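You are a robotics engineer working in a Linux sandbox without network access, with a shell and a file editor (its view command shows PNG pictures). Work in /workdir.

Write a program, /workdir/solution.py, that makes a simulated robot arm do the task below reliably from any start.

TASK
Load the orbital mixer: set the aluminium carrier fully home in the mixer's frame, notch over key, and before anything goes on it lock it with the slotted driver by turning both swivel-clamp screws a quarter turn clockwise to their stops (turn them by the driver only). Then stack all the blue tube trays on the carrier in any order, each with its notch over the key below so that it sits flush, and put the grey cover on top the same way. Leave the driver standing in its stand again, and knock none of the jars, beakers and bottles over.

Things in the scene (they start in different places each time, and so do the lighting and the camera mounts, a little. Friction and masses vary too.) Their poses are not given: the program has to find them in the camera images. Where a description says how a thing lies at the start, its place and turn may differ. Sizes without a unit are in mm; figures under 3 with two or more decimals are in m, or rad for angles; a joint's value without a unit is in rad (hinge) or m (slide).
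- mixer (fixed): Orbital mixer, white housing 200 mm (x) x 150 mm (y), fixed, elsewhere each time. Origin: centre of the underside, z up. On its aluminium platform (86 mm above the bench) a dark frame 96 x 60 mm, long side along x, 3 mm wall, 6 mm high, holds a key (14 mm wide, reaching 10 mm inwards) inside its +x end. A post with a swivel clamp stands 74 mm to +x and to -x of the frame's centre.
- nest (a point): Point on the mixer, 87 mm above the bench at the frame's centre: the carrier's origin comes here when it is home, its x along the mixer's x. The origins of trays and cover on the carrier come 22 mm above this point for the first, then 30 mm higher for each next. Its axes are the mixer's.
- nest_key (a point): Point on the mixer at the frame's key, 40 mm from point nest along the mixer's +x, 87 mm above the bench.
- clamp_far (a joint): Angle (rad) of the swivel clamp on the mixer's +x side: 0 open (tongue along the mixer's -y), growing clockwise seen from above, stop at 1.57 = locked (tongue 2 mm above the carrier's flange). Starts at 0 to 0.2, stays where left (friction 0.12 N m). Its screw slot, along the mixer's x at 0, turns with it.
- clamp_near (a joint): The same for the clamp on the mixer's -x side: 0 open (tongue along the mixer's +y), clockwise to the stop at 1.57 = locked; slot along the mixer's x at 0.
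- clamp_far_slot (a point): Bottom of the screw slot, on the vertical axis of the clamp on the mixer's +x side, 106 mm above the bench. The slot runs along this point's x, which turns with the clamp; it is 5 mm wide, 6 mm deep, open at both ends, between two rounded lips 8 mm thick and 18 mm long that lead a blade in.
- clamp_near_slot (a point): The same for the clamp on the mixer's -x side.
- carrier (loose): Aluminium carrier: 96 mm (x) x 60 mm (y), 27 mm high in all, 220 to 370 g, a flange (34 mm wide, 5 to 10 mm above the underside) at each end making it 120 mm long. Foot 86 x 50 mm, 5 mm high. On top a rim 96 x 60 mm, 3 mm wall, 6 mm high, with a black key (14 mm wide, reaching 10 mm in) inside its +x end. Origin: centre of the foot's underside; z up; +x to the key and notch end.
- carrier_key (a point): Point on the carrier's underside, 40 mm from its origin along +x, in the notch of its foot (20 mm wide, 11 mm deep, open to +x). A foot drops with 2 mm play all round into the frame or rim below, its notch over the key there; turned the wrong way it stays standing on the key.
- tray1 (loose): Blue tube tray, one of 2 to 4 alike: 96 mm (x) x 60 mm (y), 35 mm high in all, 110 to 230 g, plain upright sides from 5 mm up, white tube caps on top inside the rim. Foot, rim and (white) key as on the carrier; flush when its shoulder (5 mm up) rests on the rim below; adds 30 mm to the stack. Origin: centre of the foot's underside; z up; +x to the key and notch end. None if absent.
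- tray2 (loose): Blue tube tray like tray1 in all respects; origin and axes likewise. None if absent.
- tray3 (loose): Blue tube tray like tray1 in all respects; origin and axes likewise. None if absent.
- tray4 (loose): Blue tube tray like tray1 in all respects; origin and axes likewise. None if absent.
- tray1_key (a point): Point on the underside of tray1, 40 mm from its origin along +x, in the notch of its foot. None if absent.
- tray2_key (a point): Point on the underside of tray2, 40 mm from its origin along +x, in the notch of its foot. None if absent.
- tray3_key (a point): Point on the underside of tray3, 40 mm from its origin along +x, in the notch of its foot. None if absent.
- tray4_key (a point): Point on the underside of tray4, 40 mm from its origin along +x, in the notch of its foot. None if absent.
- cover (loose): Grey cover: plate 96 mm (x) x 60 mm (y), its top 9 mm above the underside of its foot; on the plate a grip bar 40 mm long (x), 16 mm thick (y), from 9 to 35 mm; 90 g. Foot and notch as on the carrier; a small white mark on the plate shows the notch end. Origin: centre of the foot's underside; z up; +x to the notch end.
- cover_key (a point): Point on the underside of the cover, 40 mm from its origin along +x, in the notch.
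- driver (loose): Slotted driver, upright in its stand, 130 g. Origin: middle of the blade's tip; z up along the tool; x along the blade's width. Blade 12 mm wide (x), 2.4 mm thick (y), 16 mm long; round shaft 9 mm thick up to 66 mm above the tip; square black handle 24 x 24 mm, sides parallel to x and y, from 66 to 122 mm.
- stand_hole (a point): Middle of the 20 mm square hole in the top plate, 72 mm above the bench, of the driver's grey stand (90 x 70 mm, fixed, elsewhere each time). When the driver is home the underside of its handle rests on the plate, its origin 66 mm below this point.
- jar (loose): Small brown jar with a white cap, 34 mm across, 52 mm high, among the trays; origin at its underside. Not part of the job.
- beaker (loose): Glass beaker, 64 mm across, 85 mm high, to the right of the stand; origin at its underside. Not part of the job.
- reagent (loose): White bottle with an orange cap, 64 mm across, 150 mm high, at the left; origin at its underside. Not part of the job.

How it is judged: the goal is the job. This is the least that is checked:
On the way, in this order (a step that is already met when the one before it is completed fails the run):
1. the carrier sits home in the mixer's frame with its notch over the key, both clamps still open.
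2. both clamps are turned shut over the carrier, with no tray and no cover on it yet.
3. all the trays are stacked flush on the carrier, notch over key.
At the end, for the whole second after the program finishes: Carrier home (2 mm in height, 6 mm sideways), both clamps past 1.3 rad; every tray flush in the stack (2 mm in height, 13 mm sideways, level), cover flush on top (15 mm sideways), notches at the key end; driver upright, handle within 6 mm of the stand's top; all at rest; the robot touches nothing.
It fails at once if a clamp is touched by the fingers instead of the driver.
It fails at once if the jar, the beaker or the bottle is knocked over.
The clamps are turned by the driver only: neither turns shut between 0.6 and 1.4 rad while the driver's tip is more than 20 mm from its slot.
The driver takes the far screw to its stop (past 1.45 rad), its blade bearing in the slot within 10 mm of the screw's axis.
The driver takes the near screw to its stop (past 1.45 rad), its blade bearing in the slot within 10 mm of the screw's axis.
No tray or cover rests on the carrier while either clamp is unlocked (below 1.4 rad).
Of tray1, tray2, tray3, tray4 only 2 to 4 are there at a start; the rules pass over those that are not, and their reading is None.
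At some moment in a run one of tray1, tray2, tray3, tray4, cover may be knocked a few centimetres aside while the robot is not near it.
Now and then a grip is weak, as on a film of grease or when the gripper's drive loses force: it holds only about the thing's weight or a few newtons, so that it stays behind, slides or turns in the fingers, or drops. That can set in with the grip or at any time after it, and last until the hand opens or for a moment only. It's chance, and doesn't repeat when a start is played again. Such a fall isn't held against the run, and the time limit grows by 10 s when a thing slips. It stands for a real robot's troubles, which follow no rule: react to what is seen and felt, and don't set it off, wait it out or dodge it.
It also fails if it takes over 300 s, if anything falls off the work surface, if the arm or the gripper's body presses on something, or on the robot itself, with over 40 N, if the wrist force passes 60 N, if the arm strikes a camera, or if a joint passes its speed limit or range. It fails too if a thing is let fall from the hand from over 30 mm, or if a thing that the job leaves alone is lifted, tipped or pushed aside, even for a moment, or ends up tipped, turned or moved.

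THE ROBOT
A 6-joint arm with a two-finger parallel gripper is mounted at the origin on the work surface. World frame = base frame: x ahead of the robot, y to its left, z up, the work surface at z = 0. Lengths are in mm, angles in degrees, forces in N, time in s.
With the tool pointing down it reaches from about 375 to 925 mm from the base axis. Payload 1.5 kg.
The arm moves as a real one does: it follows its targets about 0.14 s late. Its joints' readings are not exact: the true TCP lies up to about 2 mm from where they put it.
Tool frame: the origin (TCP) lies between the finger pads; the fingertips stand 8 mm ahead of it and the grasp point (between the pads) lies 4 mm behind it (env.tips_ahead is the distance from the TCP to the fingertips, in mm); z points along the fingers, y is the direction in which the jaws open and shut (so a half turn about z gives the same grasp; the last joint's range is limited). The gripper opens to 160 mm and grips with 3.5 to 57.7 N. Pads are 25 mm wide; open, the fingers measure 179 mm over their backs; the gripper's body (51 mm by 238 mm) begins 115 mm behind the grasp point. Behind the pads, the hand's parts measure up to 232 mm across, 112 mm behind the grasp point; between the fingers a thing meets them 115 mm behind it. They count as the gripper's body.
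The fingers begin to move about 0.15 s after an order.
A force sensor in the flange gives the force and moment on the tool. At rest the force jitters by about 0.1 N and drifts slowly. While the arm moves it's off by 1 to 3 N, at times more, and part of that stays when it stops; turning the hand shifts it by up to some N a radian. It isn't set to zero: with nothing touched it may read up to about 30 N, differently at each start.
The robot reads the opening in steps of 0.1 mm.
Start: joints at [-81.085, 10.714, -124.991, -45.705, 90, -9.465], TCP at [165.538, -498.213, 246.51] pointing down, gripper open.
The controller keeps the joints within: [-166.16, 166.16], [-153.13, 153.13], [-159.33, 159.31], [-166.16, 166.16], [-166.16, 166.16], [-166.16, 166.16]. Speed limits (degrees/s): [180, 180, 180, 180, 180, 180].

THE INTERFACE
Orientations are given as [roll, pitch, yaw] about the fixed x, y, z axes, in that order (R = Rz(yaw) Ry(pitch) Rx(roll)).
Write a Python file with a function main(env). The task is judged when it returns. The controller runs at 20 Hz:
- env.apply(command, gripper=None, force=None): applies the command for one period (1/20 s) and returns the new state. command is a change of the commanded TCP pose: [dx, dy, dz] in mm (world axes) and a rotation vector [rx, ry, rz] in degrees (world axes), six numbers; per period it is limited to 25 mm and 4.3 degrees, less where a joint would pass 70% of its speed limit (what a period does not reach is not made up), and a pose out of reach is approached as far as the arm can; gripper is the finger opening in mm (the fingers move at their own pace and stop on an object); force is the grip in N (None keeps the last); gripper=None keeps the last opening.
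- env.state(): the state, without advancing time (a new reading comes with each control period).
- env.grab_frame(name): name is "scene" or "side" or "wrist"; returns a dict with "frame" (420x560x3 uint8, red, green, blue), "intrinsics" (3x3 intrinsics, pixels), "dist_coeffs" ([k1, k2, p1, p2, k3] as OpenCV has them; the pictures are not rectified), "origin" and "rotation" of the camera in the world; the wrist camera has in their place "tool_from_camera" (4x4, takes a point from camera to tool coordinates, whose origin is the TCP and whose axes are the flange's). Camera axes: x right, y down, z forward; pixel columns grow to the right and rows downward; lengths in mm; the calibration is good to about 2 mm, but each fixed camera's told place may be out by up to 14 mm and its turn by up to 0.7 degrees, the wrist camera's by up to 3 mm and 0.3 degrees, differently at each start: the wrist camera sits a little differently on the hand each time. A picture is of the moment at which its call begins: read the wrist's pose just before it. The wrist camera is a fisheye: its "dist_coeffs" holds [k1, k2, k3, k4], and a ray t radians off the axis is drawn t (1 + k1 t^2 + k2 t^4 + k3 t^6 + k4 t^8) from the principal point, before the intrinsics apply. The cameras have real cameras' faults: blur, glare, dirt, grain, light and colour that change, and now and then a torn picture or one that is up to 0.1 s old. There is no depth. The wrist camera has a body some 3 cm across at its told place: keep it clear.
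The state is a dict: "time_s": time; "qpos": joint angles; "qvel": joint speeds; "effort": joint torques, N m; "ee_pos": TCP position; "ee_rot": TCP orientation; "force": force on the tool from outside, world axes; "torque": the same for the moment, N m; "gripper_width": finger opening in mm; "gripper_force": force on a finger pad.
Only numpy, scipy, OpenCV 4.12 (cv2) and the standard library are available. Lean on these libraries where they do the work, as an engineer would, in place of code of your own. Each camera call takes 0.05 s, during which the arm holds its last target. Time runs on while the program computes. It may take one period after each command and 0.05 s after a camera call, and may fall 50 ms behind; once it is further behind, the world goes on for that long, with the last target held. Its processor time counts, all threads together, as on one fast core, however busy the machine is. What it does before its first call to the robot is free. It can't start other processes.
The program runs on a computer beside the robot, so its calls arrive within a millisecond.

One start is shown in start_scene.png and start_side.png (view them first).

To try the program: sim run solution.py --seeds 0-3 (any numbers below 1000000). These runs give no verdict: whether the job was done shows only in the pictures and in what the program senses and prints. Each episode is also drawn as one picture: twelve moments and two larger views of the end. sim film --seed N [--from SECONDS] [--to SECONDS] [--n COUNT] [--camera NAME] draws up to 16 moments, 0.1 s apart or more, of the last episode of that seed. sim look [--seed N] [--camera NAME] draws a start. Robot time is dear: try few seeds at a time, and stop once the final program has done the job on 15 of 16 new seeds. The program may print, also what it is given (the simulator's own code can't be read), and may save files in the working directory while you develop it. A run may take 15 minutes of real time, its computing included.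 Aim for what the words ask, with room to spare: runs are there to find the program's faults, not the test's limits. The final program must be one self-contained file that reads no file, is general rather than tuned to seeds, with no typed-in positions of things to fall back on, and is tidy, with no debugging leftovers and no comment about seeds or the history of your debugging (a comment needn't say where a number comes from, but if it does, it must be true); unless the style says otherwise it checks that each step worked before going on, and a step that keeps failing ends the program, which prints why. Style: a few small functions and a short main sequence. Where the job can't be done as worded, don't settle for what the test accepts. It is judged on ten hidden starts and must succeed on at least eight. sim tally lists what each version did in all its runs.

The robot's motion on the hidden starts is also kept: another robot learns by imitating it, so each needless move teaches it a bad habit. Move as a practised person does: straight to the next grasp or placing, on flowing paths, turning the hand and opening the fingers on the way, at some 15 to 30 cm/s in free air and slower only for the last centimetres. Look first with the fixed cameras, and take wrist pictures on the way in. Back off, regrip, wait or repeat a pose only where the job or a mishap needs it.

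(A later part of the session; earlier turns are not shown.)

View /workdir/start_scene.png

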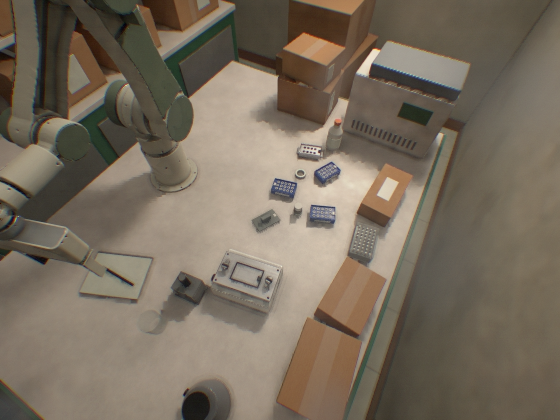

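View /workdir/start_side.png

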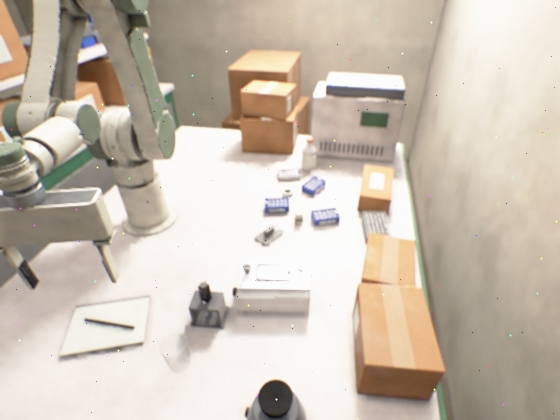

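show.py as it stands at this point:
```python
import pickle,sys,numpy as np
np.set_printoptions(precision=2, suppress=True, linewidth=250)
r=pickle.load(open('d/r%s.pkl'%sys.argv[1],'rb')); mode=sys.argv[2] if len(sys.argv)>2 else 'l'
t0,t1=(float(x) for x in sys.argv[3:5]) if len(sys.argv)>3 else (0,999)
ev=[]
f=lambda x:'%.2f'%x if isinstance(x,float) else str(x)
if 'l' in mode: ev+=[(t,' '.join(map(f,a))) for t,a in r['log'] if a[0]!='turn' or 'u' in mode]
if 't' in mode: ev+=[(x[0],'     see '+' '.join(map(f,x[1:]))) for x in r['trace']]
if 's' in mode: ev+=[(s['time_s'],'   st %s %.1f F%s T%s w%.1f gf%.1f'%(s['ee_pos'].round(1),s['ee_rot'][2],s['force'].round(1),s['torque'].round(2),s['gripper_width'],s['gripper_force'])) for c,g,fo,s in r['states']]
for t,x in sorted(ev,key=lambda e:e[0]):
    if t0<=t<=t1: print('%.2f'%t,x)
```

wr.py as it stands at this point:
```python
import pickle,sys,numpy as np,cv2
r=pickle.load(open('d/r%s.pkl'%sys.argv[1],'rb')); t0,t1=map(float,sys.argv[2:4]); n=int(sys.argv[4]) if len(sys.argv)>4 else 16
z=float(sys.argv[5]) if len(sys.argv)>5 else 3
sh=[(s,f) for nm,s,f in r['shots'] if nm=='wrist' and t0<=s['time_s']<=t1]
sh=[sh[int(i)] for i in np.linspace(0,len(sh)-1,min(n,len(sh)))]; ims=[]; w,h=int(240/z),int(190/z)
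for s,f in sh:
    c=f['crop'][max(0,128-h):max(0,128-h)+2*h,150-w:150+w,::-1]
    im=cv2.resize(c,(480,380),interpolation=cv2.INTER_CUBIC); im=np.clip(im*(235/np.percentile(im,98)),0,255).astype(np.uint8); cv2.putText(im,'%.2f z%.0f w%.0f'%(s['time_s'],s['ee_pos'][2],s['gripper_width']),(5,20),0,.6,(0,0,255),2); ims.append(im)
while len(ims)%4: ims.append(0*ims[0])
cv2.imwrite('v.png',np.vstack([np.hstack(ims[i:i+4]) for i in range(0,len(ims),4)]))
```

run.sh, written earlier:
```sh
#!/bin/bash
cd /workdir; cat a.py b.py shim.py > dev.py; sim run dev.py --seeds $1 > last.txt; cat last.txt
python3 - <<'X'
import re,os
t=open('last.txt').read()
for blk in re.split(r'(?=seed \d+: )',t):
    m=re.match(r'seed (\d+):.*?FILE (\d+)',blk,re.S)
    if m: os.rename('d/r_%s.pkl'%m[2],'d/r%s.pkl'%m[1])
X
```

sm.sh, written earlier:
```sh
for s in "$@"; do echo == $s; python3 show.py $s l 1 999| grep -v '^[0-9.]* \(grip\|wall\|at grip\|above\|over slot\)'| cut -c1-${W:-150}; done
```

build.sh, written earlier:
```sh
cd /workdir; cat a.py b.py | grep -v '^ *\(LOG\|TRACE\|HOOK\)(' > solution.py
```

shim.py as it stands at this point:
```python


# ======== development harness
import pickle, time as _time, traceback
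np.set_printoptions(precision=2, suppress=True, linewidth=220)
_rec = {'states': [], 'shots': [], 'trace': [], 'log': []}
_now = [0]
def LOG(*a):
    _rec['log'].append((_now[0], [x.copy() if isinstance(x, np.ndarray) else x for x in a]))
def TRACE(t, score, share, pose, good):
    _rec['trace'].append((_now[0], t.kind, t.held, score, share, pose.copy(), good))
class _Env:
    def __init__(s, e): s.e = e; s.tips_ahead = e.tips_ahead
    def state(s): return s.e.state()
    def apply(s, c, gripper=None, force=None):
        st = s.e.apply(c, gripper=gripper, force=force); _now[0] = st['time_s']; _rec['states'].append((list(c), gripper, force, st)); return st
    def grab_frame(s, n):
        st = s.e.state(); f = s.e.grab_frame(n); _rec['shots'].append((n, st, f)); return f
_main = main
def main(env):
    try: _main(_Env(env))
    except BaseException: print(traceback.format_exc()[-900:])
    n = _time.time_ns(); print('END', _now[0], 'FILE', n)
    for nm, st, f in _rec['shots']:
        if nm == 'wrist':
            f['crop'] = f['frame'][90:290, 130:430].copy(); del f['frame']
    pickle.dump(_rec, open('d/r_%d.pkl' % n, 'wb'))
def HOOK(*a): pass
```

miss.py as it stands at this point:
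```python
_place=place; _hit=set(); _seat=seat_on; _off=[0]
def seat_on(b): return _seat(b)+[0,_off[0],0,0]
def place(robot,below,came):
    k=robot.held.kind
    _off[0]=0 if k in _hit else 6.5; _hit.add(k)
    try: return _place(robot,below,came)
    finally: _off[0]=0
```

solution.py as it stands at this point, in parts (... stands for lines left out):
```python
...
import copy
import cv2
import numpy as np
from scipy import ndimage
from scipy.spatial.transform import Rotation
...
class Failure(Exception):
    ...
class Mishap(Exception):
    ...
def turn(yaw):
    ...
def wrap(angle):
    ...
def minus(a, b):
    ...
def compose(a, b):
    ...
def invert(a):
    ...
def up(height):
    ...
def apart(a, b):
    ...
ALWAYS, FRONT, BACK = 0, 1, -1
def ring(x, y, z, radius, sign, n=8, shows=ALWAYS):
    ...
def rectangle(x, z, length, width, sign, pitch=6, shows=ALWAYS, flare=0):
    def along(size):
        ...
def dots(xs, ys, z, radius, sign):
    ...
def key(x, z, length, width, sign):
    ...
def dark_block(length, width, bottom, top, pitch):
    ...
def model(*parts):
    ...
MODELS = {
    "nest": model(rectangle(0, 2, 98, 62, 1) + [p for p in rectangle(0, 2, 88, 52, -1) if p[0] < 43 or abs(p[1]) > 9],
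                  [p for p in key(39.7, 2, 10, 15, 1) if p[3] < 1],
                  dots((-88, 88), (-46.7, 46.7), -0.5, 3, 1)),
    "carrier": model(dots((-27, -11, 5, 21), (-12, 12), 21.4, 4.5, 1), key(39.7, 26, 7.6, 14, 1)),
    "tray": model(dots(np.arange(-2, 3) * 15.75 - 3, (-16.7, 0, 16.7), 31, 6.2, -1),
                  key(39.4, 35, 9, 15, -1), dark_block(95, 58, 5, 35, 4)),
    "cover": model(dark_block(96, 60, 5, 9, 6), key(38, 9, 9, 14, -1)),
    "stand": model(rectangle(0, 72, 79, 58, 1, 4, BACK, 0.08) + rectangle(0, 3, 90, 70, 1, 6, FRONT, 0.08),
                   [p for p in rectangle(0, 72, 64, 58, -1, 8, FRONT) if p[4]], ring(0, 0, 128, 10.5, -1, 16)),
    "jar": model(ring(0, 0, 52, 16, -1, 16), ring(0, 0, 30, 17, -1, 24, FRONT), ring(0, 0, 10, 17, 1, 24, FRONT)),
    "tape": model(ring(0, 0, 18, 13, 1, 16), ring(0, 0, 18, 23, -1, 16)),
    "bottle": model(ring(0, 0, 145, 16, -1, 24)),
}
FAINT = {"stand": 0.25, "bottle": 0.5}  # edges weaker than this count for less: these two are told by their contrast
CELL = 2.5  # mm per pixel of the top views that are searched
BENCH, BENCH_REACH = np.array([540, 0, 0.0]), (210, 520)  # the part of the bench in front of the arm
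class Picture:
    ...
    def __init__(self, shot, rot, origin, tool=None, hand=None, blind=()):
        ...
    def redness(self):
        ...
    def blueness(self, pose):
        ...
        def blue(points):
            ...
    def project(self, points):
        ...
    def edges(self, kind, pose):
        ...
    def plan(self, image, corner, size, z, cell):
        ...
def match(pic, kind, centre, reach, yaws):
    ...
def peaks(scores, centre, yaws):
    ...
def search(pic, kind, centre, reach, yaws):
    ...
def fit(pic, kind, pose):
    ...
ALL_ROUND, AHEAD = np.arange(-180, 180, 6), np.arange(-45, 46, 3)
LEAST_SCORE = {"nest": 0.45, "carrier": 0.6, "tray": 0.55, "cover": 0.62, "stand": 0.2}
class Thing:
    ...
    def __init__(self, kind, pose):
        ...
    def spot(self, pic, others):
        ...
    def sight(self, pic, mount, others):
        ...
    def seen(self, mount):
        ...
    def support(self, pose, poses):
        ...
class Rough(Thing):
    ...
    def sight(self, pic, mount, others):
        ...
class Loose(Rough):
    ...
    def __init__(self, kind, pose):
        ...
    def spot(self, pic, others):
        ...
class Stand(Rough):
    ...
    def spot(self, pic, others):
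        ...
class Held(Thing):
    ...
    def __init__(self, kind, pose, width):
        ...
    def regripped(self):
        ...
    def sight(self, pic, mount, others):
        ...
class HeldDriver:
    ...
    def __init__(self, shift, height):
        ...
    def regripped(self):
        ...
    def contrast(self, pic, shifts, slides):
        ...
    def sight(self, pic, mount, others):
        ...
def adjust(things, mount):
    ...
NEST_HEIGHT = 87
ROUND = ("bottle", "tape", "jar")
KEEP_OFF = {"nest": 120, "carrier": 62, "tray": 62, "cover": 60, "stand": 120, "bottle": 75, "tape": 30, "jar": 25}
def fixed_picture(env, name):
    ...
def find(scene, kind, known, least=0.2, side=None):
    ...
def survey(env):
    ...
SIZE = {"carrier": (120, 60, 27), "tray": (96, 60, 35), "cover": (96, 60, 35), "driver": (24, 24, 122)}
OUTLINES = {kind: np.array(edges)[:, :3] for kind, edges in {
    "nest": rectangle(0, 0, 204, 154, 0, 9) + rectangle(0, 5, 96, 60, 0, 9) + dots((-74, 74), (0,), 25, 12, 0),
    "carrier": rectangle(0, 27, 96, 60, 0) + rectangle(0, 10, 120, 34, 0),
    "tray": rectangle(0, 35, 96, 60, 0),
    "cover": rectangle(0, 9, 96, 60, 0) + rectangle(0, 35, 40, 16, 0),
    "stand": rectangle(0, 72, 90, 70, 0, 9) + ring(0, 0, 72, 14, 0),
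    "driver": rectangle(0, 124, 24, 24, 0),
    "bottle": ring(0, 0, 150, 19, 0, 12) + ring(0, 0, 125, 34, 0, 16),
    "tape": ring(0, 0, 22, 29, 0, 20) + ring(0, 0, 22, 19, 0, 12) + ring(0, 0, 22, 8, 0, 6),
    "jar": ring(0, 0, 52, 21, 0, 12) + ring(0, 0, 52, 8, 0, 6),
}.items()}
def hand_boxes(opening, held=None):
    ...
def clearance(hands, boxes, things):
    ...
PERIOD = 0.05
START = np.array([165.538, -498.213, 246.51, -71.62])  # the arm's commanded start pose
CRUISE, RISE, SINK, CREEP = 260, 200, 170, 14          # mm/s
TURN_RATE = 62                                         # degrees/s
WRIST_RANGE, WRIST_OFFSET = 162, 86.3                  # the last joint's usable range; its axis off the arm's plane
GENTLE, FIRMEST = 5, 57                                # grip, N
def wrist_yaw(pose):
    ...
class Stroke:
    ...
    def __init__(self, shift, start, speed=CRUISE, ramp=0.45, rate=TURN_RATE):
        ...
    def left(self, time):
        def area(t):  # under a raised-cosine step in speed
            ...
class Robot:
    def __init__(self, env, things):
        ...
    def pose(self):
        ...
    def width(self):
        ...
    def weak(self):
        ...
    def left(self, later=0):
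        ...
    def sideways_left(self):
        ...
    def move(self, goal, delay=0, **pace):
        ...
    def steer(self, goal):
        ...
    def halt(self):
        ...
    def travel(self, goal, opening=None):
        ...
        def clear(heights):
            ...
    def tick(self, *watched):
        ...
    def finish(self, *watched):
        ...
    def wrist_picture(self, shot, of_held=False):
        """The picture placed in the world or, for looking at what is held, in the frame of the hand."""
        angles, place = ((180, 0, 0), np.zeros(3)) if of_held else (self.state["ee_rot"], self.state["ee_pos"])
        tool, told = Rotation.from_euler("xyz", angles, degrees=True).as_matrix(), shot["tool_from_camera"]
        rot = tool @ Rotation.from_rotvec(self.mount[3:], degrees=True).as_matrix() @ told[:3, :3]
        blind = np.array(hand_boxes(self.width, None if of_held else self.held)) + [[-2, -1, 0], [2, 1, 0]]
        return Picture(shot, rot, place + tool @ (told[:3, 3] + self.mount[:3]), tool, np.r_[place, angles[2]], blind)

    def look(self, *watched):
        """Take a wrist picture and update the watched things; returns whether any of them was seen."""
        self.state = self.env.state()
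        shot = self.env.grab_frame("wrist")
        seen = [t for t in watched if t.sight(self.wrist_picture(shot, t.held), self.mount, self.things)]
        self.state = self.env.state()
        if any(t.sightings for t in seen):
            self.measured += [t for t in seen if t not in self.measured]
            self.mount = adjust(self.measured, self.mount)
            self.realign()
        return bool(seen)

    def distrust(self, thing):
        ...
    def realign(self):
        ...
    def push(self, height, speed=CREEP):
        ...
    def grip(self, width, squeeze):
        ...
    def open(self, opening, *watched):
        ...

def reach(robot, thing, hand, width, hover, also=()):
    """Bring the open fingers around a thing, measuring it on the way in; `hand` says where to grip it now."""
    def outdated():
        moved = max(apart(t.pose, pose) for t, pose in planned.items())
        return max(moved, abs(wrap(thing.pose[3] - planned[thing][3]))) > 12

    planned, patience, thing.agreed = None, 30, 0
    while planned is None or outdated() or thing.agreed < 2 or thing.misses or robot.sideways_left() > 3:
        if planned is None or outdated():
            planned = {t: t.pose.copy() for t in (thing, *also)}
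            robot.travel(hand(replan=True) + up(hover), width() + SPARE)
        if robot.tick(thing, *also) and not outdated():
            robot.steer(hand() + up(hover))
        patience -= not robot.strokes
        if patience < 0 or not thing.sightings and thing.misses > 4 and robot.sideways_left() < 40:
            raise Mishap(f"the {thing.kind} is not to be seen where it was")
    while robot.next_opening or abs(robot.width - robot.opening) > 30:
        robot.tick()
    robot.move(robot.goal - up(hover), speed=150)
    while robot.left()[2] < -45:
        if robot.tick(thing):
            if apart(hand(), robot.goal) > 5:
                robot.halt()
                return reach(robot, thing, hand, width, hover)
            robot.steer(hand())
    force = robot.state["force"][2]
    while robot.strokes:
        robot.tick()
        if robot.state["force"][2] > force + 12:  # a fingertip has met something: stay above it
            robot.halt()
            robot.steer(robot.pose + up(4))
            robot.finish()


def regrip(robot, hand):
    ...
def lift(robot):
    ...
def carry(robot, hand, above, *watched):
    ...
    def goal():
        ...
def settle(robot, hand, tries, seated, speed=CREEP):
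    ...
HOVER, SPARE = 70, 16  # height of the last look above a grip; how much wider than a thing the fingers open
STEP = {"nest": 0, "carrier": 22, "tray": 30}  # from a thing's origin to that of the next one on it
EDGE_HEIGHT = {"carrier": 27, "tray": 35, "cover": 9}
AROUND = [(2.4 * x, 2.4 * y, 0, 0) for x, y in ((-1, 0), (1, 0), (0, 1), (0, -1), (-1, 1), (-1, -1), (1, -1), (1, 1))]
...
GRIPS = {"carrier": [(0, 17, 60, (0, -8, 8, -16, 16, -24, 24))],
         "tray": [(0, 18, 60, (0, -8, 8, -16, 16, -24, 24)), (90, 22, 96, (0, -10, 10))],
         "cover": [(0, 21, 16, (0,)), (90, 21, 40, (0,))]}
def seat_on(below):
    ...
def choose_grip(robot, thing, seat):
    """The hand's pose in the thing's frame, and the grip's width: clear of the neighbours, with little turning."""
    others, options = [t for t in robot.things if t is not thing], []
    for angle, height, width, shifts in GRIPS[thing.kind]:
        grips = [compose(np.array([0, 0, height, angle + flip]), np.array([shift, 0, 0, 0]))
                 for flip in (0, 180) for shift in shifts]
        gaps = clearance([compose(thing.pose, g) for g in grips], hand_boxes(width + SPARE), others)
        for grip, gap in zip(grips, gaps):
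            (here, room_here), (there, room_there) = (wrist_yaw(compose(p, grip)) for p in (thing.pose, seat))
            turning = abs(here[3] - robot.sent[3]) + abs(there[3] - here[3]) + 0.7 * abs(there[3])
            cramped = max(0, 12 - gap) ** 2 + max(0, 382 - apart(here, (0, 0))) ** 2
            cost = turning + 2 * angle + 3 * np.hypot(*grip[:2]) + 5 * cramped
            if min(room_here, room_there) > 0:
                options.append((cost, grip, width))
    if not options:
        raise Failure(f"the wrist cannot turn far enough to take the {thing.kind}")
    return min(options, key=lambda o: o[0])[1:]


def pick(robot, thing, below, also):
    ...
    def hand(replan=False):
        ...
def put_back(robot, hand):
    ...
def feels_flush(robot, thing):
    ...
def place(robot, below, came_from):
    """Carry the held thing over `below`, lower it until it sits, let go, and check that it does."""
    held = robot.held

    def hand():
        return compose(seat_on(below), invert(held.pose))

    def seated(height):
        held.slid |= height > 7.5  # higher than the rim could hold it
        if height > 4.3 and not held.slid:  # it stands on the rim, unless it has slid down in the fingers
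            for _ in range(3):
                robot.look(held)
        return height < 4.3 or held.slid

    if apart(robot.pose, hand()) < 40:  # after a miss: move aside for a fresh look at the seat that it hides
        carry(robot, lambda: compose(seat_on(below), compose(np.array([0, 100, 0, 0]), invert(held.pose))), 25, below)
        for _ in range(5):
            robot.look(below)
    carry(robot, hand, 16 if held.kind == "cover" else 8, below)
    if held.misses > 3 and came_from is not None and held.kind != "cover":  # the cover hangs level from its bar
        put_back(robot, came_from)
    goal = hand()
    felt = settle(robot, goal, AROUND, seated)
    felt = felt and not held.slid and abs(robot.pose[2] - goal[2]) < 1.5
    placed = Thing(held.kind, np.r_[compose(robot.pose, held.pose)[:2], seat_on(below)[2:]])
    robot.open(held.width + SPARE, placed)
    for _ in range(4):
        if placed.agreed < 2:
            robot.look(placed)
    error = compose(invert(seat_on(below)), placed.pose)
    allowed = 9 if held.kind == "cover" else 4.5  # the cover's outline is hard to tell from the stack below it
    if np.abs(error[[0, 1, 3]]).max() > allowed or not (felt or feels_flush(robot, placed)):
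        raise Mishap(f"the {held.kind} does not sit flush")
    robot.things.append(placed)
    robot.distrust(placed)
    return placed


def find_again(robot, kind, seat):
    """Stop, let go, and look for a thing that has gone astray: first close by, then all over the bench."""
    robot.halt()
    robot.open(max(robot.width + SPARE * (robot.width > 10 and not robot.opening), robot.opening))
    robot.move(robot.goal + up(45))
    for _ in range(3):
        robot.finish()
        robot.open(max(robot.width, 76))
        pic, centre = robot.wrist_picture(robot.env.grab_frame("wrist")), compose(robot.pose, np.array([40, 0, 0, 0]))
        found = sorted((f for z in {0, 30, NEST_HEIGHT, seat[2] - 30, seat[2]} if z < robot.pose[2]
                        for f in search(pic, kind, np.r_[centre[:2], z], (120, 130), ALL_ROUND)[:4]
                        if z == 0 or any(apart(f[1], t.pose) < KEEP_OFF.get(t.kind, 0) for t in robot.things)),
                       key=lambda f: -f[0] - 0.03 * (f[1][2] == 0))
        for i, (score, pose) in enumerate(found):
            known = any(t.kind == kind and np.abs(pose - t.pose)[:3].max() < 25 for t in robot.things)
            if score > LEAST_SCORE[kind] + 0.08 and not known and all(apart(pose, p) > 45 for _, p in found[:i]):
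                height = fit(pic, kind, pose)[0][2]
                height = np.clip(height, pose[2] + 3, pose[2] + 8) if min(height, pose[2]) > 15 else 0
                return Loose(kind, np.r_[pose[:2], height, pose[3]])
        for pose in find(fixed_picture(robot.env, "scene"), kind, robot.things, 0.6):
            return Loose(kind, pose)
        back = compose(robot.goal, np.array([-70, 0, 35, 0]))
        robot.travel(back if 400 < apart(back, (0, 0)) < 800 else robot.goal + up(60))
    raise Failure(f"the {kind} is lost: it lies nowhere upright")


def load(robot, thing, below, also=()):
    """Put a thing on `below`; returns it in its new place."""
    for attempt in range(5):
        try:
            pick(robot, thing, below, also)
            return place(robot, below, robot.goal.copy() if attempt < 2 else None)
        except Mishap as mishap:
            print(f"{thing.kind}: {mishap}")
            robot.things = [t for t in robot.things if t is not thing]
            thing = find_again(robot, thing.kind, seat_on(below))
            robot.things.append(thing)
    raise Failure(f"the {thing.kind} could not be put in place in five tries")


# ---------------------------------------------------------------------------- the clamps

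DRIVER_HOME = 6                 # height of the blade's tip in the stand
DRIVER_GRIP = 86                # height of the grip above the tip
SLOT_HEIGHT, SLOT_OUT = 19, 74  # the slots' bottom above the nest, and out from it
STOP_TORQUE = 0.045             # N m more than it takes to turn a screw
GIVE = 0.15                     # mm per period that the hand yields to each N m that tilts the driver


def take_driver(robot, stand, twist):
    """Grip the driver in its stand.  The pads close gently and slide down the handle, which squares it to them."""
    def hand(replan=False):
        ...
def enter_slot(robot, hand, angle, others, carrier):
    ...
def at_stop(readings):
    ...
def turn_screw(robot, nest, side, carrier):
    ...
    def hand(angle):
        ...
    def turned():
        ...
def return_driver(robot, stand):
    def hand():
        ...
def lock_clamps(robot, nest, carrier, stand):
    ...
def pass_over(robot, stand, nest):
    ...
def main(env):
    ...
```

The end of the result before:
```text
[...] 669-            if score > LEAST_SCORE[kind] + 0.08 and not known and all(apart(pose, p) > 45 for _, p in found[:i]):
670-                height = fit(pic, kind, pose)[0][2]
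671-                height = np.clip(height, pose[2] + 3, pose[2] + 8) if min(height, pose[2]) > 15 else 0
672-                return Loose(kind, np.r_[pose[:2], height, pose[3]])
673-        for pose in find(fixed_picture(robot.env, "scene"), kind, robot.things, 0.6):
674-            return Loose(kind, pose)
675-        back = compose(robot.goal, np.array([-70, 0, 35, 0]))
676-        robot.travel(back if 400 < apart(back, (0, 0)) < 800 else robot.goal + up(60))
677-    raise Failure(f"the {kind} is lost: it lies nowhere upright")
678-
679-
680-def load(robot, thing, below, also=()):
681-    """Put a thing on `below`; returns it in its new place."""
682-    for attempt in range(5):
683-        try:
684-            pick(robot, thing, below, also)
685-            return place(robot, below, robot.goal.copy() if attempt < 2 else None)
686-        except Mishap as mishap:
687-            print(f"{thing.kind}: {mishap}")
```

```bash
cd /workdir && python3 - <<'E'
a=open('a.py').read(); b=open('b.py').read()
def rep(old,new):
    global a,b
    assert (a.count(old)+b.count(old))==1,(old,a.count(old),b.count(old))
    a=a.replace(old,new); b=b.replace(old,new)
rep('''    """Carry the held thing over `below`, lower it until it sits, let go, and check that it does."""''',
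    '''    """Set the held thing on `below` and let go; returns it in its new place, and whether it sits flush."""''')
rep('''    if np.abs(error[[0, 1, 3]]).max() > allowed or not (felt or feels_flush(robot, placed)):
        raise Mishap(f"the {held.kind} does not sit flush")
    robot.things.append(placed)
    robot.distrust(placed)
    return placed
''','''    return placed, np.abs(error[[0, 1, 3]]).max() < allowed and (felt or feels_flush(robot, placed))


def could_lie(pose, seat, things):
    """Whether there is something at this height for a thing to lie on."""
    if apart(pose, seat) < 100:  # over the mixer
        return pose[2] >= NEST_HEIGHT
    return pose[2] == 0 or any(apart(pose, t.pose) < KEEP_OFF.get(t.kind, 0) for t in things)
''')
rep('''                        if z == 0 or any(apart(f[1], t.pose) < KEEP_OFF.get(t.kind, 0) for t in robot.things)),
''','''                        if could_lie(f[1], seat, robot.things)),
''')
rep('''        for pose in find(fixed_picture(robot.env, "scene"), kind, robot.things, 0.6):
            return Loose(kind, pose)
''','''        scene = fixed_picture(robot.env, "scene")
        for pose in find(scene, kind, robot.things, 0.6):
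            in_line = pose[:3] + (scene.origin - pose[:3]) * seat[2] / scene.origin[2]
            if apart(in_line, seat) > 70:  # or else it is the top of the stack, seen against the bench
                return Loose(kind, pose)
''')
i=b.index("def load("); j=b.index("    raise Failure(f\"the {thing.kind} could not be put")
print(b[i:j])
b=b[:i]+'''def load(robot, thing, below, also=()):
    """Put a thing on `below`; returns it in its new place."""
    for attempt in range(5):
        try:
            pick(robot, thing, below, also)
            placed, flush = place(robot, below, robot.goal.copy() if attempt < 2 else None)
            if flush:
                robot.things.append(placed)
                robot.distrust(placed)
                return placed
            print(f"{thing.kind}: it does not sit flush")
            LOG("MISHAP not flush")
            thing = Loose(thing.kind, placed.pose + up(3))
        except Mishap as mishap:
            print(f"{thing.kind}: {mishap}")
            LOG("MISHAP", mishap)
            robot.things = [t for t in robot.things if t is not thing]
            thing = find_again(robot, thing.kind, seat_on(below))
        robot.things.append(thing)
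'''+b[j:]
rep('''            if min(room_here, room_there) > 0:
''','''            if min(room_here, room_there) > 0 and gap > -8:
''')
rep('''        raise Failure(f"the wrist cannot turn far enough to take the {thing.kind}")''','''        raise Mishap(f"the hand has no room to take the {thing.kind}")''')
open('a.py','w').write(a); open('b.py','w').write(b)
s=open('shim.py').read()
s=s.replace("    for nm, st, f in _rec['shots']:\n","    if len(_rec['shots']) > 300: _rec['shots'] = _rec['shots'][:6] + _rec['shots'][6::3]\n    for nm, st, f in _rec['shots']:\n")
open('shim.py','w').write(s)
E
bash build.sh; bash run.sh 207 miss.py | grep -v drawn; bash sm.sh 207 | grep -v "stop\|grip"
```

```text
def load(robot, thing, below, also=()):
    """Put a thing on `below`; returns it in its new place."""
    for attempt in range(5):
        try:
            pick(robot, thing, below, also)
            return place(robot, below, robot.goal.copy() if attempt < 2 else None)
        except Mishap as mishap:
            print(f"{thing.kind}: {mishap}")
            LOG("MISHAP", str(mishap))
            robot.things = [t for t in robot.things if t is not thing]
            thing = find_again(robot, thing.kind, seat_on(below))
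            robot.things.append(thing)

seed 207: stopped at 179.52 s: the force at the wrist passed 60 N (179.52 s, 7.6 s of it while the program computed)
  peaks (forces smoothed over 0.04 s; joint_speed as a share of its limit): {'wrist_N': 61.3, 'joint_speed': 0.53}
  printed:
    carrier: it does not sit flush
    carrier: the grip is weak
    tray: it does not sit flush
    cover: it does not sit flush
    cover: the fingers closed to 0 mm, not 16 mm
    cover: the cover is not to be seen where it was
    cover: the cover is not to be seen where it was
    kdir/dev.py", line 814, in pick
        reach(robot, thing, hand, lambda: choice[1], HOVER, [*also, *near])
        ~~~~~^^^^^^^^^^^^^^^^^^^^^^^^^^^^^^^^^^^^^^^^^^^^^^^^^^^^^^^^^^^^^^
      File "/workdir/dev.py", line 707, in reach
        robot.finish()
        ~~~~~~~~~~~~^^
      File "/workdir/dev.py", line 607, in finish
        self.tick(*watched)
        ~~~~~~~~~^^^^^^^^^^
      File "/workdir/dev.py", line 600, in tick
        self.state = self.env.apply([*step[:3], 0, 0, step[3]], gripper=self.opening, force=self.squeeze)
                     ~~~~~~~~~~~~~~^^^^^^^^^^^^^^^^^^^^^^^^^^^^^^^^^^^^^^^^^^^^^^^^^^^^^^^^^^^^^^^^^^^^^^
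      File "/workdir/dev.py", line 1117, in apply
        st = s.e.apply(c, gripper=gripper, force=force); _now[0] = st['time_s']; _rec['states'].append((list(c), gripper, force, st)); return st
    Over: ended
    
    END 179.5 FILE 1799228421036254229
1 run
== 207
11.77 landed None True [ 0.5  -0.03  4.89  0.07]
13.02 landed (-2.4, 0.0, 0, 0) True [-2.16 -0.48  4.92 -0.01]
14.32 landed (2.4, 0.0, 0, 0) True [ 3.66 -0.74  4.96  0.01]
15.62 landed (0.0, 2.4, 0, 0) True [0.98 1.85 4.91 0.02]
16.92 landed (0.0, -2.4, 0, 0) True [ 1.55 -3.12  4.91  0.02]
18.17 landed (-2.4, 2.4, 0, 0) True [-2.41  1.89  4.88 -0.02]
19.42 landed (-2.4, -2.4, 0, 0) True [-1.34 -3.51  5.35  0.01]
20.72 landed (2.4, -2.4, 0, 0) True [ 3.37 -2.96  5.03 -0.  ]
22.02 landed (2.4, 2.4, 0, 0) True [3.22 1.98 4.87 0.01]
22.47 placed 2 None [ 3.14  1.06  0.05 -0.18]
24.17 felt top True 4.04
24.17 MISHAP not flush
26.12 REGRIP
31.92 landed None True [-0.01 -0.07 -1.17  0.01]
32.22 placed 2 False [ 1.01 -0.8  -0.03 -0.07]
34.37 felt top True -0.83
37.42 driver 23.79 [  0.     0.   -85.87   0.  ]
41.02 landed None True [ 1.05 -0.57 -0.76  0.  ]
47.87 landed None True [ 1.14 -0.82 -0.82  0.01]
54.42 landed None False [-0.05 -0.   -4.03 -0.  ]
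55.87 driver home [ 0.25 -0.4  -0.43 -0.  ]
65.27 landed None True [ 0.44 -0.15  4.93  0.02]
66.57 landed (-2.4, 0.0, 0, 0) True [-2.21 -0.19  4.73  0.02]
67.92 landed (2.4, 0.0, 0, 0) True [ 3.69 -0.69  4.74  0.02]
69.27 landed (0.0, 2.4, 0, 0) True [0.99 1.84 4.71 0.02]
70.57 landed (0.0, -2.4, 0, 0) True [ 0.81 -2.75  4.71  0.01]
71.92 landed (-2.4, 2.4, 0, 0) True [-1.41  1.67  4.71  0.01]
73.22 landed (-2.4, -2.4, 0, 0) True [-1.59 -2.87  4.71  0.01]
74.52 landed (2.4, -2.4, 0, 0) True [ 3.2  -2.76  4.72 -0.  ]
75.87 landed (2.4, 2.4, 0, 0) True [3.4  1.94 4.71 0.02]
76.32 placed 2 None [ 2.74  0.51  0.04 -0.38]
78.07 felt top True 3.98
78.07 MISHAP not flush
84.07 landed None True [ 0.83 -0.76 -0.95 -0.07]
84.32 placed 2 False [ 1.4  -1.16 -0.01 -0.16]
86.52 felt top True -0.92
94.03 landed None True [ 0.36 -0.42  1.29 -0.26]
94.33 placed 2 False [ 0.72 -1.04 -0.09 -0.37]
96.47 felt top True -0.99
105.17 landed None True [ 0.71 -0.65 -0.31 -0.01]
105.47 placed 2 True [ 1.31 -0.99 -0.04 -0.19]
113.62 landed None True [ 0.89 -0.42 -0.27  0.02]
113.92 placed 2 True [ 1.35 -0.6   0.   -0.22]
121.55 landed None True [ 0.89 -0.5   4.42  0.02]
122.90 landed (-2.4, 0.0, 0, 0) True [-1.67 -0.56  4.44  0.01]
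124.20 landed (2.4, 0.0, 0, 0) True [ 2.79 -0.25  4.48 -0.01]
125.50 landed (0.0, 2.4, 0, 0) True [0.18 2.32 4.49 0.01]
126.80 landed (0.0, -2.4, 0, 0) True [ 0.47 -2.59  4.46  0.01]
128.15 landed (-2.4, 2.4, 0, 0) True [-1.72  1.81  4.45  0.01]
129.50 landed (-2.4, -2.4, 0, 0) True [-1.44 -2.91  4.38  0.02]
130.85 landed (2.4, -2.4, 0, 0) True [ 3.37 -2.92  4.45  0.01]
132.15 landed (2.4, 2.4, 0, 0) True [2.56 2.4  4.48 0.01]
132.60 placed 2 None [ 3.8  -2.95  0.02  6.96]
134.10 felt top True 3.84
134.10 MISHAP not flush
136.55 MISHAP the fingers closed to 0 mm, not 16 mm
137.80 find_again [(np.float32(0.64689815), array([ 521.46, -241.53,  229.  ,    6.  ])), (np.float32(0.6458508), array([ 548.96, -239.03,  229.  , -1
139.83 find_again [(np.float32(0.70979863), array([ 530.08, -244.54,  199.  ,   12.  ])), (np.float32(0.6739219), array([ 525.08, -239.54,  229.  ,   
148.11 MISHAP the cover is not to be seen where it was
149.21 find_again [(np.float32(0.6885229), array([ 471.92, -333.84,  199.  ,   12.  ])), (np.float32(0.6563575), array([ 506.92, -248.84,  199.  , -17
151.27 find_again [(np.float32(0.7002325), array([ 530.13, -245.38,  199.  ,   12.  ])), (np.float32(0.6859207), array([ 525.13, -240.38,  229.  ,    
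169.02 MISHAP the cover is not to be seen where it was
169.97 find_again [(np.float32(0.66262937), array([ 375.82, -372.56,    0.  ,    6.  ])), (np.float32(0.66826075), array([ 380.82, -370.06,   30.  ,  
172.00 find_again [(np.float32(0.74409235), array([ 532.14, -243.49,  199.  ,   12.  ])), (np.float32(0.67631936), array([ 524.64, -238.49,  229.  ,
```

```bash
cd /workdir && python3 show.py 207 lt 131 149 | cut -c1-330 | head -90; python3 wr.py 207 131 146 12 3
```

View /workdir/v.png

```text
132.15 landed (2.4, 2.4, 0, 0) True [2.56 2.4  4.48 0.01]
132.15      see cover True 0.6712359 0.66 [ 3.47 -3.09 -2.22  3.82] True
132.15      see cover True 0.63366157 0.63 [ 3.38 -2.97 -4.48  3.64] True
132.15      see cover True 0.7418912 0.68 [ 3.43 -2.37 -2.5   2.83] True
132.45      see cover False 0.6624784 0.66 [ 524.06 -235.71  249.37    4.04] True
132.60 placed 2 None [ 3.8  -2.95  0.02  6.96]
132.60      see cover False 0.668447 0.62 [ 523.21 -237.58  244.67    7.32] True
132.60      see cover False 0.6819425 0.63 [ 523.13 -237.79  244.4     7.53] True
134.10 felt top True 3.84
134.10 MISHAP not flush
134.10 grip cover [ 520.85 -238.19  232.02    7.84] (np.float64(18.958579286600244), array([ 0.,  0., 21.,  0.]), 16)
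134.25      see cover False 0.6824447 0.51 [ 524.46 -243.59  236.88   16.31] True
134.45      see cover False 0.68176544 0.54 [ 523.44 -243.92  236.03   17.46] True
134.65      see cover False 0.71094346 0.53 [ 522.8  -243.5   237.04   16.51] True
134.85      see cover False 0.65794814 0.59 [ 521.95 -240.8   230.26   12.26] True
135.05      see cover False 0.6646403 0.60 [ 522.53 -239.51  238.1    10.96] True
136.05 at grip cover [ 0.1  -1.24 22.79  0.14] [ 522.61 -243.86  232.08   16.96] [-3.93  1.31  0.45 -0.06  0.03  0.55]
136.55 MISHAP the fingers closed to 0 mm, not 16 mm
137.80 find_again [(np.float32(0.64689815), array([ 521.46, -241.53,  229.  ,    6.  ])), (np.float32(0.6458508), array([ 548.96, -239.03,  229.  , -180.  ])), (np.float32(0.64151615), array([ 446.46, -356.53,   87.  , -180.  ])), (np.float32(0.6322751), array([ 476.46, -329.03,  199.  , -156.  ]))]
139.83 find_again [(np.float32(0.70979863), array([ 530.08, -244.54,  199.  ,   12.  ])), (np.float32(0.6739219), array([ 525.08, -239.54,  229.  ,    6.  ])), (np.float32(0.6679887), array([ 500.08, -237.04,  229.  ,    0.  ])), (np.float32(0.63226426), array([ 392.58, -249.54,    0.  ,   12.  ]))]
139.83 grip cover [ 530.08 -244.54  202.     12.  ] (np.float64(1043.415885674334), array([ 0.,  0., 21.,  0.]), 16)
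140.57      see cover False 0.70459694 0.49 [ 529.27 -243.71  199.67   16.97] True
140.78      see cover False 0.7282909 0.52 [ 529.74 -243.99  195.67   16.54] True
140.97      see cover False 0.6392308 0.46 [ 497.51 -245.44  203.74   10.64] True
141.18      see cover False 0.60289073 0.52 [ 488.79 -258.25  178.91   26.44] False
141.38      see cover False 0.5265204 0.51 [ 520.18 -247.24  200.45   17.1 ] False
141.57      see cover False 0.68245345 0.45 [ 484.66 -243.93  189.09  -88.07] True
141.82      see cover False 0.53351283 0.51 [ 520.66 -246.57  204.45   16.81] False
142.03      see cover False 0.54870605 0.52 [ 520.39 -246.88  203.92   17.11] False
142.22 grip cover [ 489.03 -243.27  201.98  -87.13] (np.float64(1511.8999589063176), array([ 0.,  0., 21.,  0.]), 16)
142.22      see cover False 0.6486739 0.50 [ 483.33 -243.65  188.65  -87.77] True
143.29      see cover False 0.6031882 0.65 [ 491.2  -239.92  201.1    92.57] False
143.49      see cover False 0.5339576 0.34 [ 511.03 -223.45  205.93   95.06] False
143.69      see cover False 0.74971974 0.40 [ 541.07 -264.02  198.41 -179.97] False
143.89      see cover False 0.7425146 0.47 [ 534.35 -264.21  193.82  178.1 ] True
144.09      see cover False 0.46599782 0.39 [ 462.23 -247.79  202.43  -94.57] False
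144.29      see cover False 0.44498453 0.51 [ 464.14 -225.47  166.43   96.04] False
144.49 grip cover [ 533.85 -212.94  202.    -15.77] (np.float64(130.5772239161186), array([ 0.,  0., 21.,  0.]), 16)
144.49      see cover False 0.6643708 0.50 [ 534.05 -212.6   201.04  -15.81] True
144.76      see cover False 0.65087926 0.46 [ 534.73 -212.73  200.33  -14.91] True
144.96      see cover False 0.6557064 0.52 [ 533.44 -213.36  201.48  -15.41] True
145.16      see cover False 0.6394619 0.50 [ 531.23 -213.69  199.81  -14.82] True
145.36      see cover False 0.5809079 0.45 [ 529.82 -212.52  187.34  -14.77] False
145.56      see cover False 0.5261238 0.46 [ 524.83 -218.28  198.02  -11.51] False
145.76      see cover False 0.6282579 0.43 [ 528.35 -246.82  179.68   32.38] True
145.96      see cover False 0.54358226 0.41 [ 502.39 -247.5   212.01  173.84] False
146.16      see cover False 0.51159674 0.38 [ 543.29 -245.78  200.75  178.07] False
146.36      see cover False 0.5707961 0.46 [ 554.78 -243.84  211.21  179.04] False
146.56      see cover False 0.5943041 0.33 [ 497.95 -301.34  205.17   91.88] False
146.76      see cover False 0.6026726 0.30 [ 499.56 -300.69  209.49   95.87] False
146.96      see cover False 0.5870599 0.34 [ 496.82 -301.78  205.47   94.65] False
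147.16      see cover False 0.59802145 0.35 [ 494.81 -301.03  204.28   97.07] False
147.36      see cover False 0.5848769 0.33 [ 495.58 -301.24  204.87   94.37] False
147.56      see cover False 0.58760643 0.31 [ 497.47 -299.96  210.26   96.56] False
147.76      see cover False 0.5959499 0.34 [ 496.17 -301.11  205.39   96.83] False
147.96      see cover False 0.5864268 0.34 [ 499.42 -300.14  212.08   96.26] False
148.11 MISHAP the cover is not to be seen where it was
```

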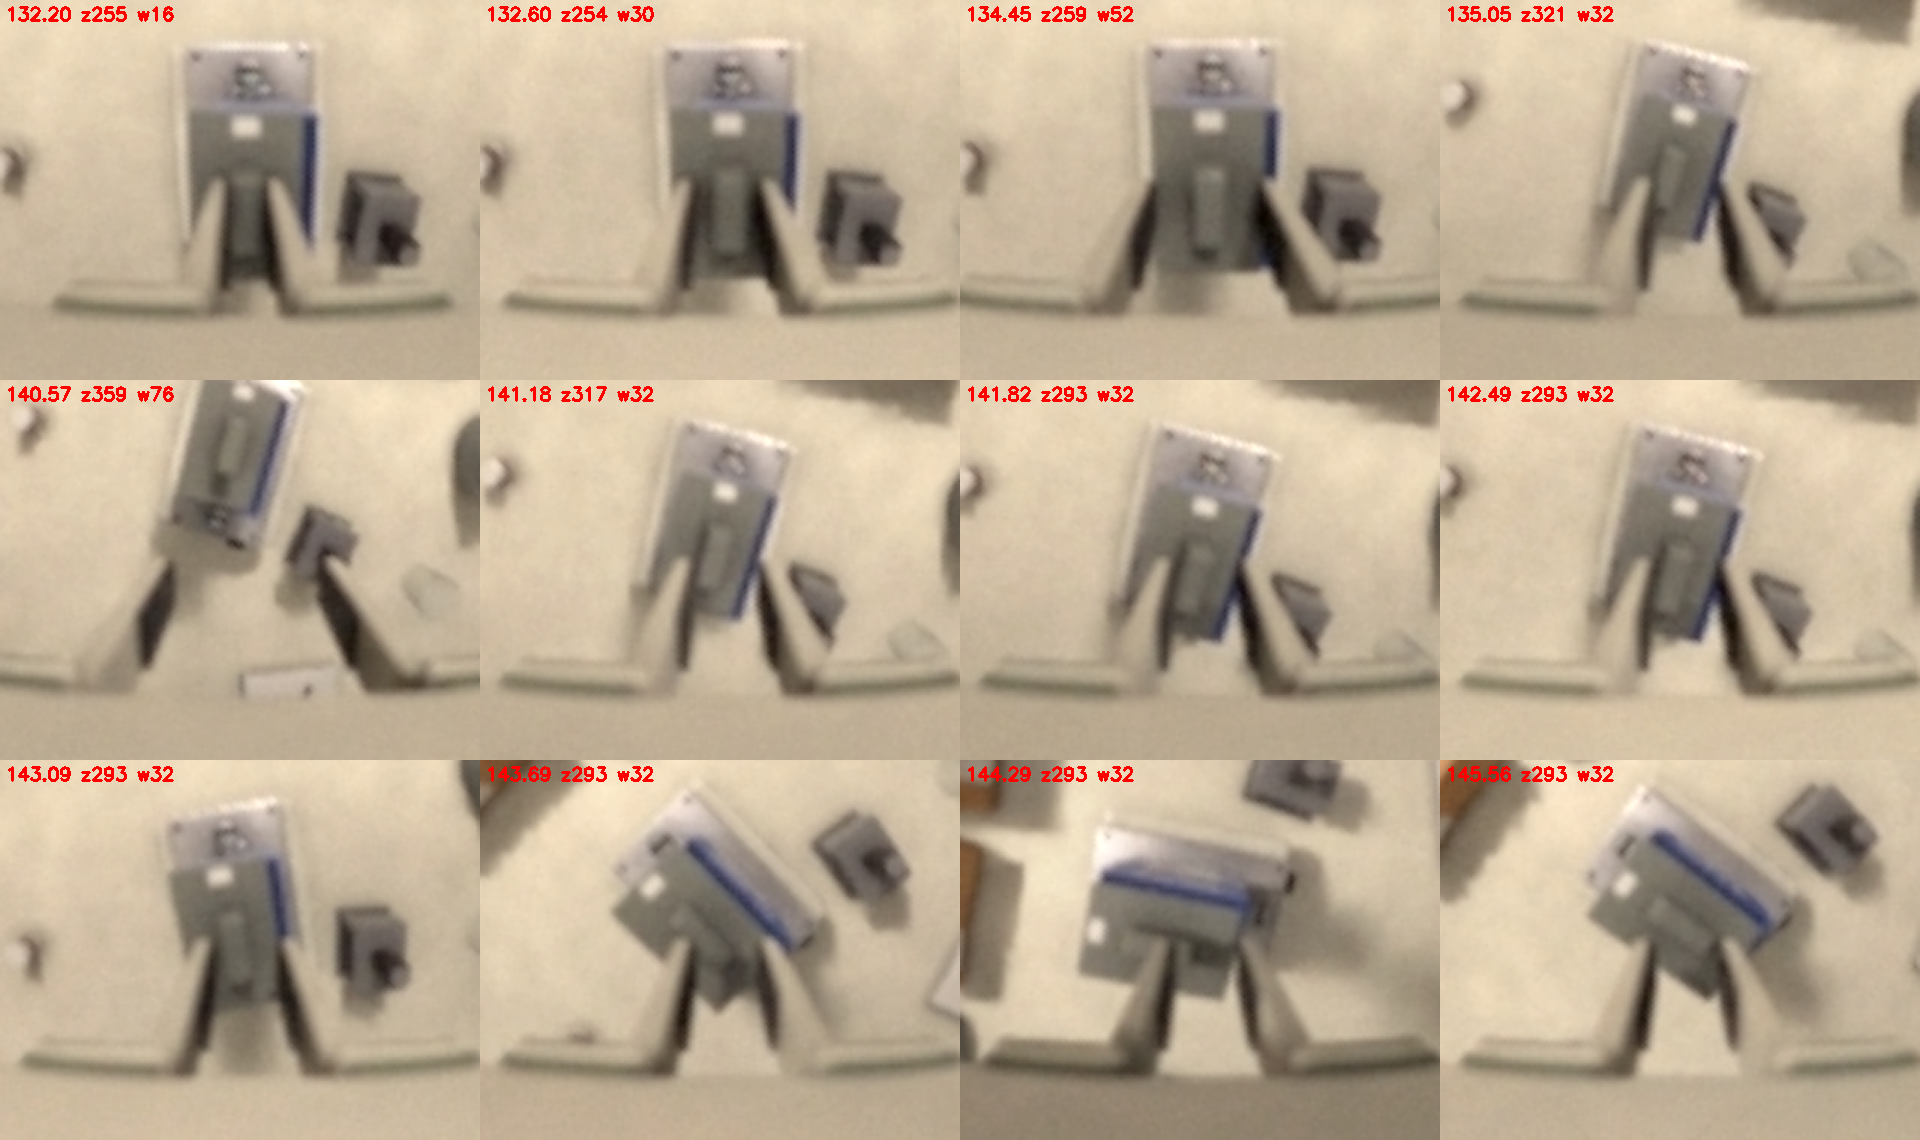

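```bash
cd /workdir && python3 - <<'E'
a=open('a.py').read(); b=open('b.py').read()
def rep(old,new):
    global a,b
    assert (a.count(old)+b.count(old))==1,(old,a.count(old),b.count(old))
    a=a.replace(old,new); b=b.replace(old,new)
rep('''    def look(self, *watched):
''','''    def masked(self, thing):
        """Whether it is the cover over the stack, where its outline merges with that of the trays."""
        place = self.pose if thing.held else thing.pose
        return thing.kind == "cover" and any(t.kind == "nest" and apart(place, t.pose) < 90 for t in self.things)

    def look(self, *watched):
''')
rep('''        seen = [t for t in watched if t.sight(self.wrist_picture(shot, t.held), self.mount, self.things)]
''','''        seen = [t for t in watched
                if not self.masked(t) and t.sight(self.wrist_picture(shot, t.held), self.mount, self.things)]
''')
rep('''    planned, patience, thing.agreed = None, 30, 0
    while planned is None or outdated() or thing.agreed < 2 or''','''    planned, patience, thing.agreed, needed = None, 30, 0, 0 if robot.masked(thing) else 2
    while planned is None or outdated() or thing.agreed < needed or''')
rep("    robot.move(robot.goal - up(hover), speed=150)\n","    robot.move(robot.goal - up(hover), speed=150 if thing.pose[2] < 15 else 60)\n")
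rep('''    allowed = 9 if held.kind == "cover" else 4.5  # the cover's outline is hard to tell from the stack below it
''','')
rep(".max() < allowed and",".max() < 4.5 and")
rep('''        for _ in range(5):
            robot.look(below)
''','''        for _ in range(5):
            robot.look(held, below)
''')
rep('''    if apart(pose, seat) < 100:  # over the mixer
        return pose[2] >= NEST_HEIGHT
    return pose[2] == 0 or any(''','''    if apart(pose, seat) < 100:  # on the stack, or beside it on the mixer
        return pose[2] >= seat[2] - 30 if apart(pose, seat) < 60 else pose[2] == NEST_HEIGHT
    return pose[2] == 0 or pose[2] == 30 and any(''')
rep('''    robot.move(robot.goal + up(45))
''','''    robot.move(robot.goal + up(45))
    heights = {0, 30, NEST_HEIGHT, seat[2], seat[2] - 30 * (kind == "tray")}
''')
rep("(f for z in {0, 30, NEST_HEIGHT, seat[2] - 30, seat[2]} if","(f for z in heights if")
open('a.py','w').write(a); open('b.py','w').write(b)
E
sed -i 's/_off\[0\]=0 if k in _hit else 6.5/_off[0]=0 if k in _hit or k!="cover" else 6.5/' miss.py
bash build.sh; grep -n "^def reach" -A36 solution.py; bash run.sh 207 miss.py | grep -v drawn; bash sm.sh 207 | grep -v "stop\|grip"
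```

```text
680:def reach(robot, thing, hand, width, hover, also=()):
681-    """Bring the open fingers around a thing, measuring it on the way in; `hand` says where to grip it now."""
682-    def outdated():
683-        moved = max(apart(t.pose, pose) for t, pose in planned.items())
684-        return max(moved, abs(wrap(thing.pose[3] - planned[thing][3]))) > 12
685-
686-    planned, patience, thing.agreed, needed = None, 30, 0, 0 if robot.masked(thing) else 2
687-    while planned is None or outdated() or thing.agreed < needed or thing.misses or robot.sideways_left() > 3:
688-        if planned is None or outdated():
689-            planned = {t: t.pose.copy() for t in (thing, *also)}
690-            robot.travel(hand(replan=True) + up(hover), width() + SPARE)
691-        if robot.tick(thing, *also) and not outdated():
692-            robot.steer(hand() + up(hover))
693-        patience -= not robot.strokes
694-        if patience < 0 or not thing.sightings and thing.misses > 4 and robot.sideways_left() < 40:
695-            raise Mishap(f"the {thing.kind} is not to be seen where it was")
696-    while robot.next_opening or abs(robot.width - robot.opening) > 30:
697-        robot.tick()
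698-    robot.move(robot.goal - up(hover), speed=150 if thing.pose[2] < 15 else 60)
699-    while robot.left()[2] < -45:
700-        if robot.tick(thing):
701-            if apart(hand(), robot.goal) > 5:
702-                robot.halt()
703-                return reach(robot, thing, hand, width, hover)
704-            robot.steer(hand())
705-    force = robot.state["force"][2]
706-    while robot.strokes:
707-        robot.tick()
708-        if robot.state["force"][2] > force + 12:  # a fingertip has met something: stay above it
709-            robot.halt()
710-            robot.steer(robot.pose + up(4))
711-            robot.finish()
712-
713-
714-def regrip(robot, hand):
715-    """Lower what is held until it stands, and take a fresh grip with the hand at `hand`."""
716-    held = robot.held
seed 207: ran (121.47 s, 2.27 s of it while the program computed)
  peaks (forces smoothed over 0.04 s; joint_speed as a share of its limit): {'wrist_N': 12.45, 'joint_speed': 0.55}
  printed:
    tray: it does not sit flush
    tray: it does not sit flush
    cover: it does not sit flush
    done: carrier locked, 4 trays and the cover stacked
    END 120.1667 FILE 1799228732308442775
1 run
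== 207
12.20 landed None True [ 1.32 -0.61  0.03  0.  ]
12.45 placed 2 True [ 1.63 -0.91 -0.01 -0.07]
15.75 driver 23.79 [  0.     0.   -85.88   0.  ]
19.35 landed None True [ 1.01 -0.58 -0.75 -0.  ]
26.20 landed None True [ 1.13 -0.83 -0.83  0.01]
32.60 landed None False [-0.08 -0.08 -3.95 -0.01]
34.05 driver home [ 0.23 -0.44 -0.42 -0.01]
43.90 landed None True [ 0.6  -0.43  0.15 -0.01]
44.15 placed 2 True [ 1.25 -1.06  0.05 -0.16]
50.88 landed None True [ 1.08 -0.56 -0.08  0.05]
51.18 placed 2 True [ 1.61 -1.05 -0.02 -0.14]
59.83 landed None True [0.26 0.06 4.65 0.02]
61.23 landed (-2.4, 0.0, 0, 0) True [-1.39 -0.6   3.92  0.01]
61.53 placed 2 False [-2.82 -0.67  0.03 -0.73]
63.43 felt top True 1.89
63.43 MISHAP not flush
70.28 landed None True [ 0.2  -0.33  2.   -0.07]
70.58 placed 2 False [-0.   -0.9   0.04 -0.25]
72.48 felt top True 1.84
72.48 MISHAP not flush
78.98 landed None True [ 0.27 -0.38  2.05  0.05]
79.28 placed 2 False [ 0.07 -0.96  0.   -0.  ]
81.43 felt top True -1.09
89.23 landed None True [ 1.06 -0.51 -0.03  0.02]
89.53 placed 2 True [ 1.44 -0.71  0.06 -0.17]
97.17 landed None True [ 0.89 -0.51  4.44  0.02]
98.52 landed (-2.4, 0.0, 0, 0) True [-1.66 -0.59  4.46  0.01]
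99.87 landed (2.4, 0.0, 0, 0) True [ 3.29 -0.47  4.48  0.01]
101.17 landed (0.0, 2.4, 0, 0) True [0.14 2.29 4.54 0.01]
102.47 landed (0.0, -2.4, 0, 0) True [ 0.51 -2.57  4.49  0.01]
103.82 landed (-2.4, 2.4, 0, 0) True [-1.76  1.78  4.47  0.01]
105.17 landed (-2.4, -2.4, 0, 0) True [-1.41 -2.97  4.39  0.02]
106.52 landed (2.4, -2.4, 0, 0) True [ 3.44 -2.87  4.47  0.01]
107.82 landed (2.4, 2.4, 0, 0) True [2.52 2.45 4.53 0.01]
108.27 placed 0 None [3.75 1.57 0.   0.  ]
109.97 felt top True 3.82
109.97 MISHAP not flush
117.17 landed None True [ 0.62 -0.79 -2.    0.08]
117.47 placed 0 False [ 0.59 -0.81  0.    0.  ]
119.47 felt top True -1.14
```

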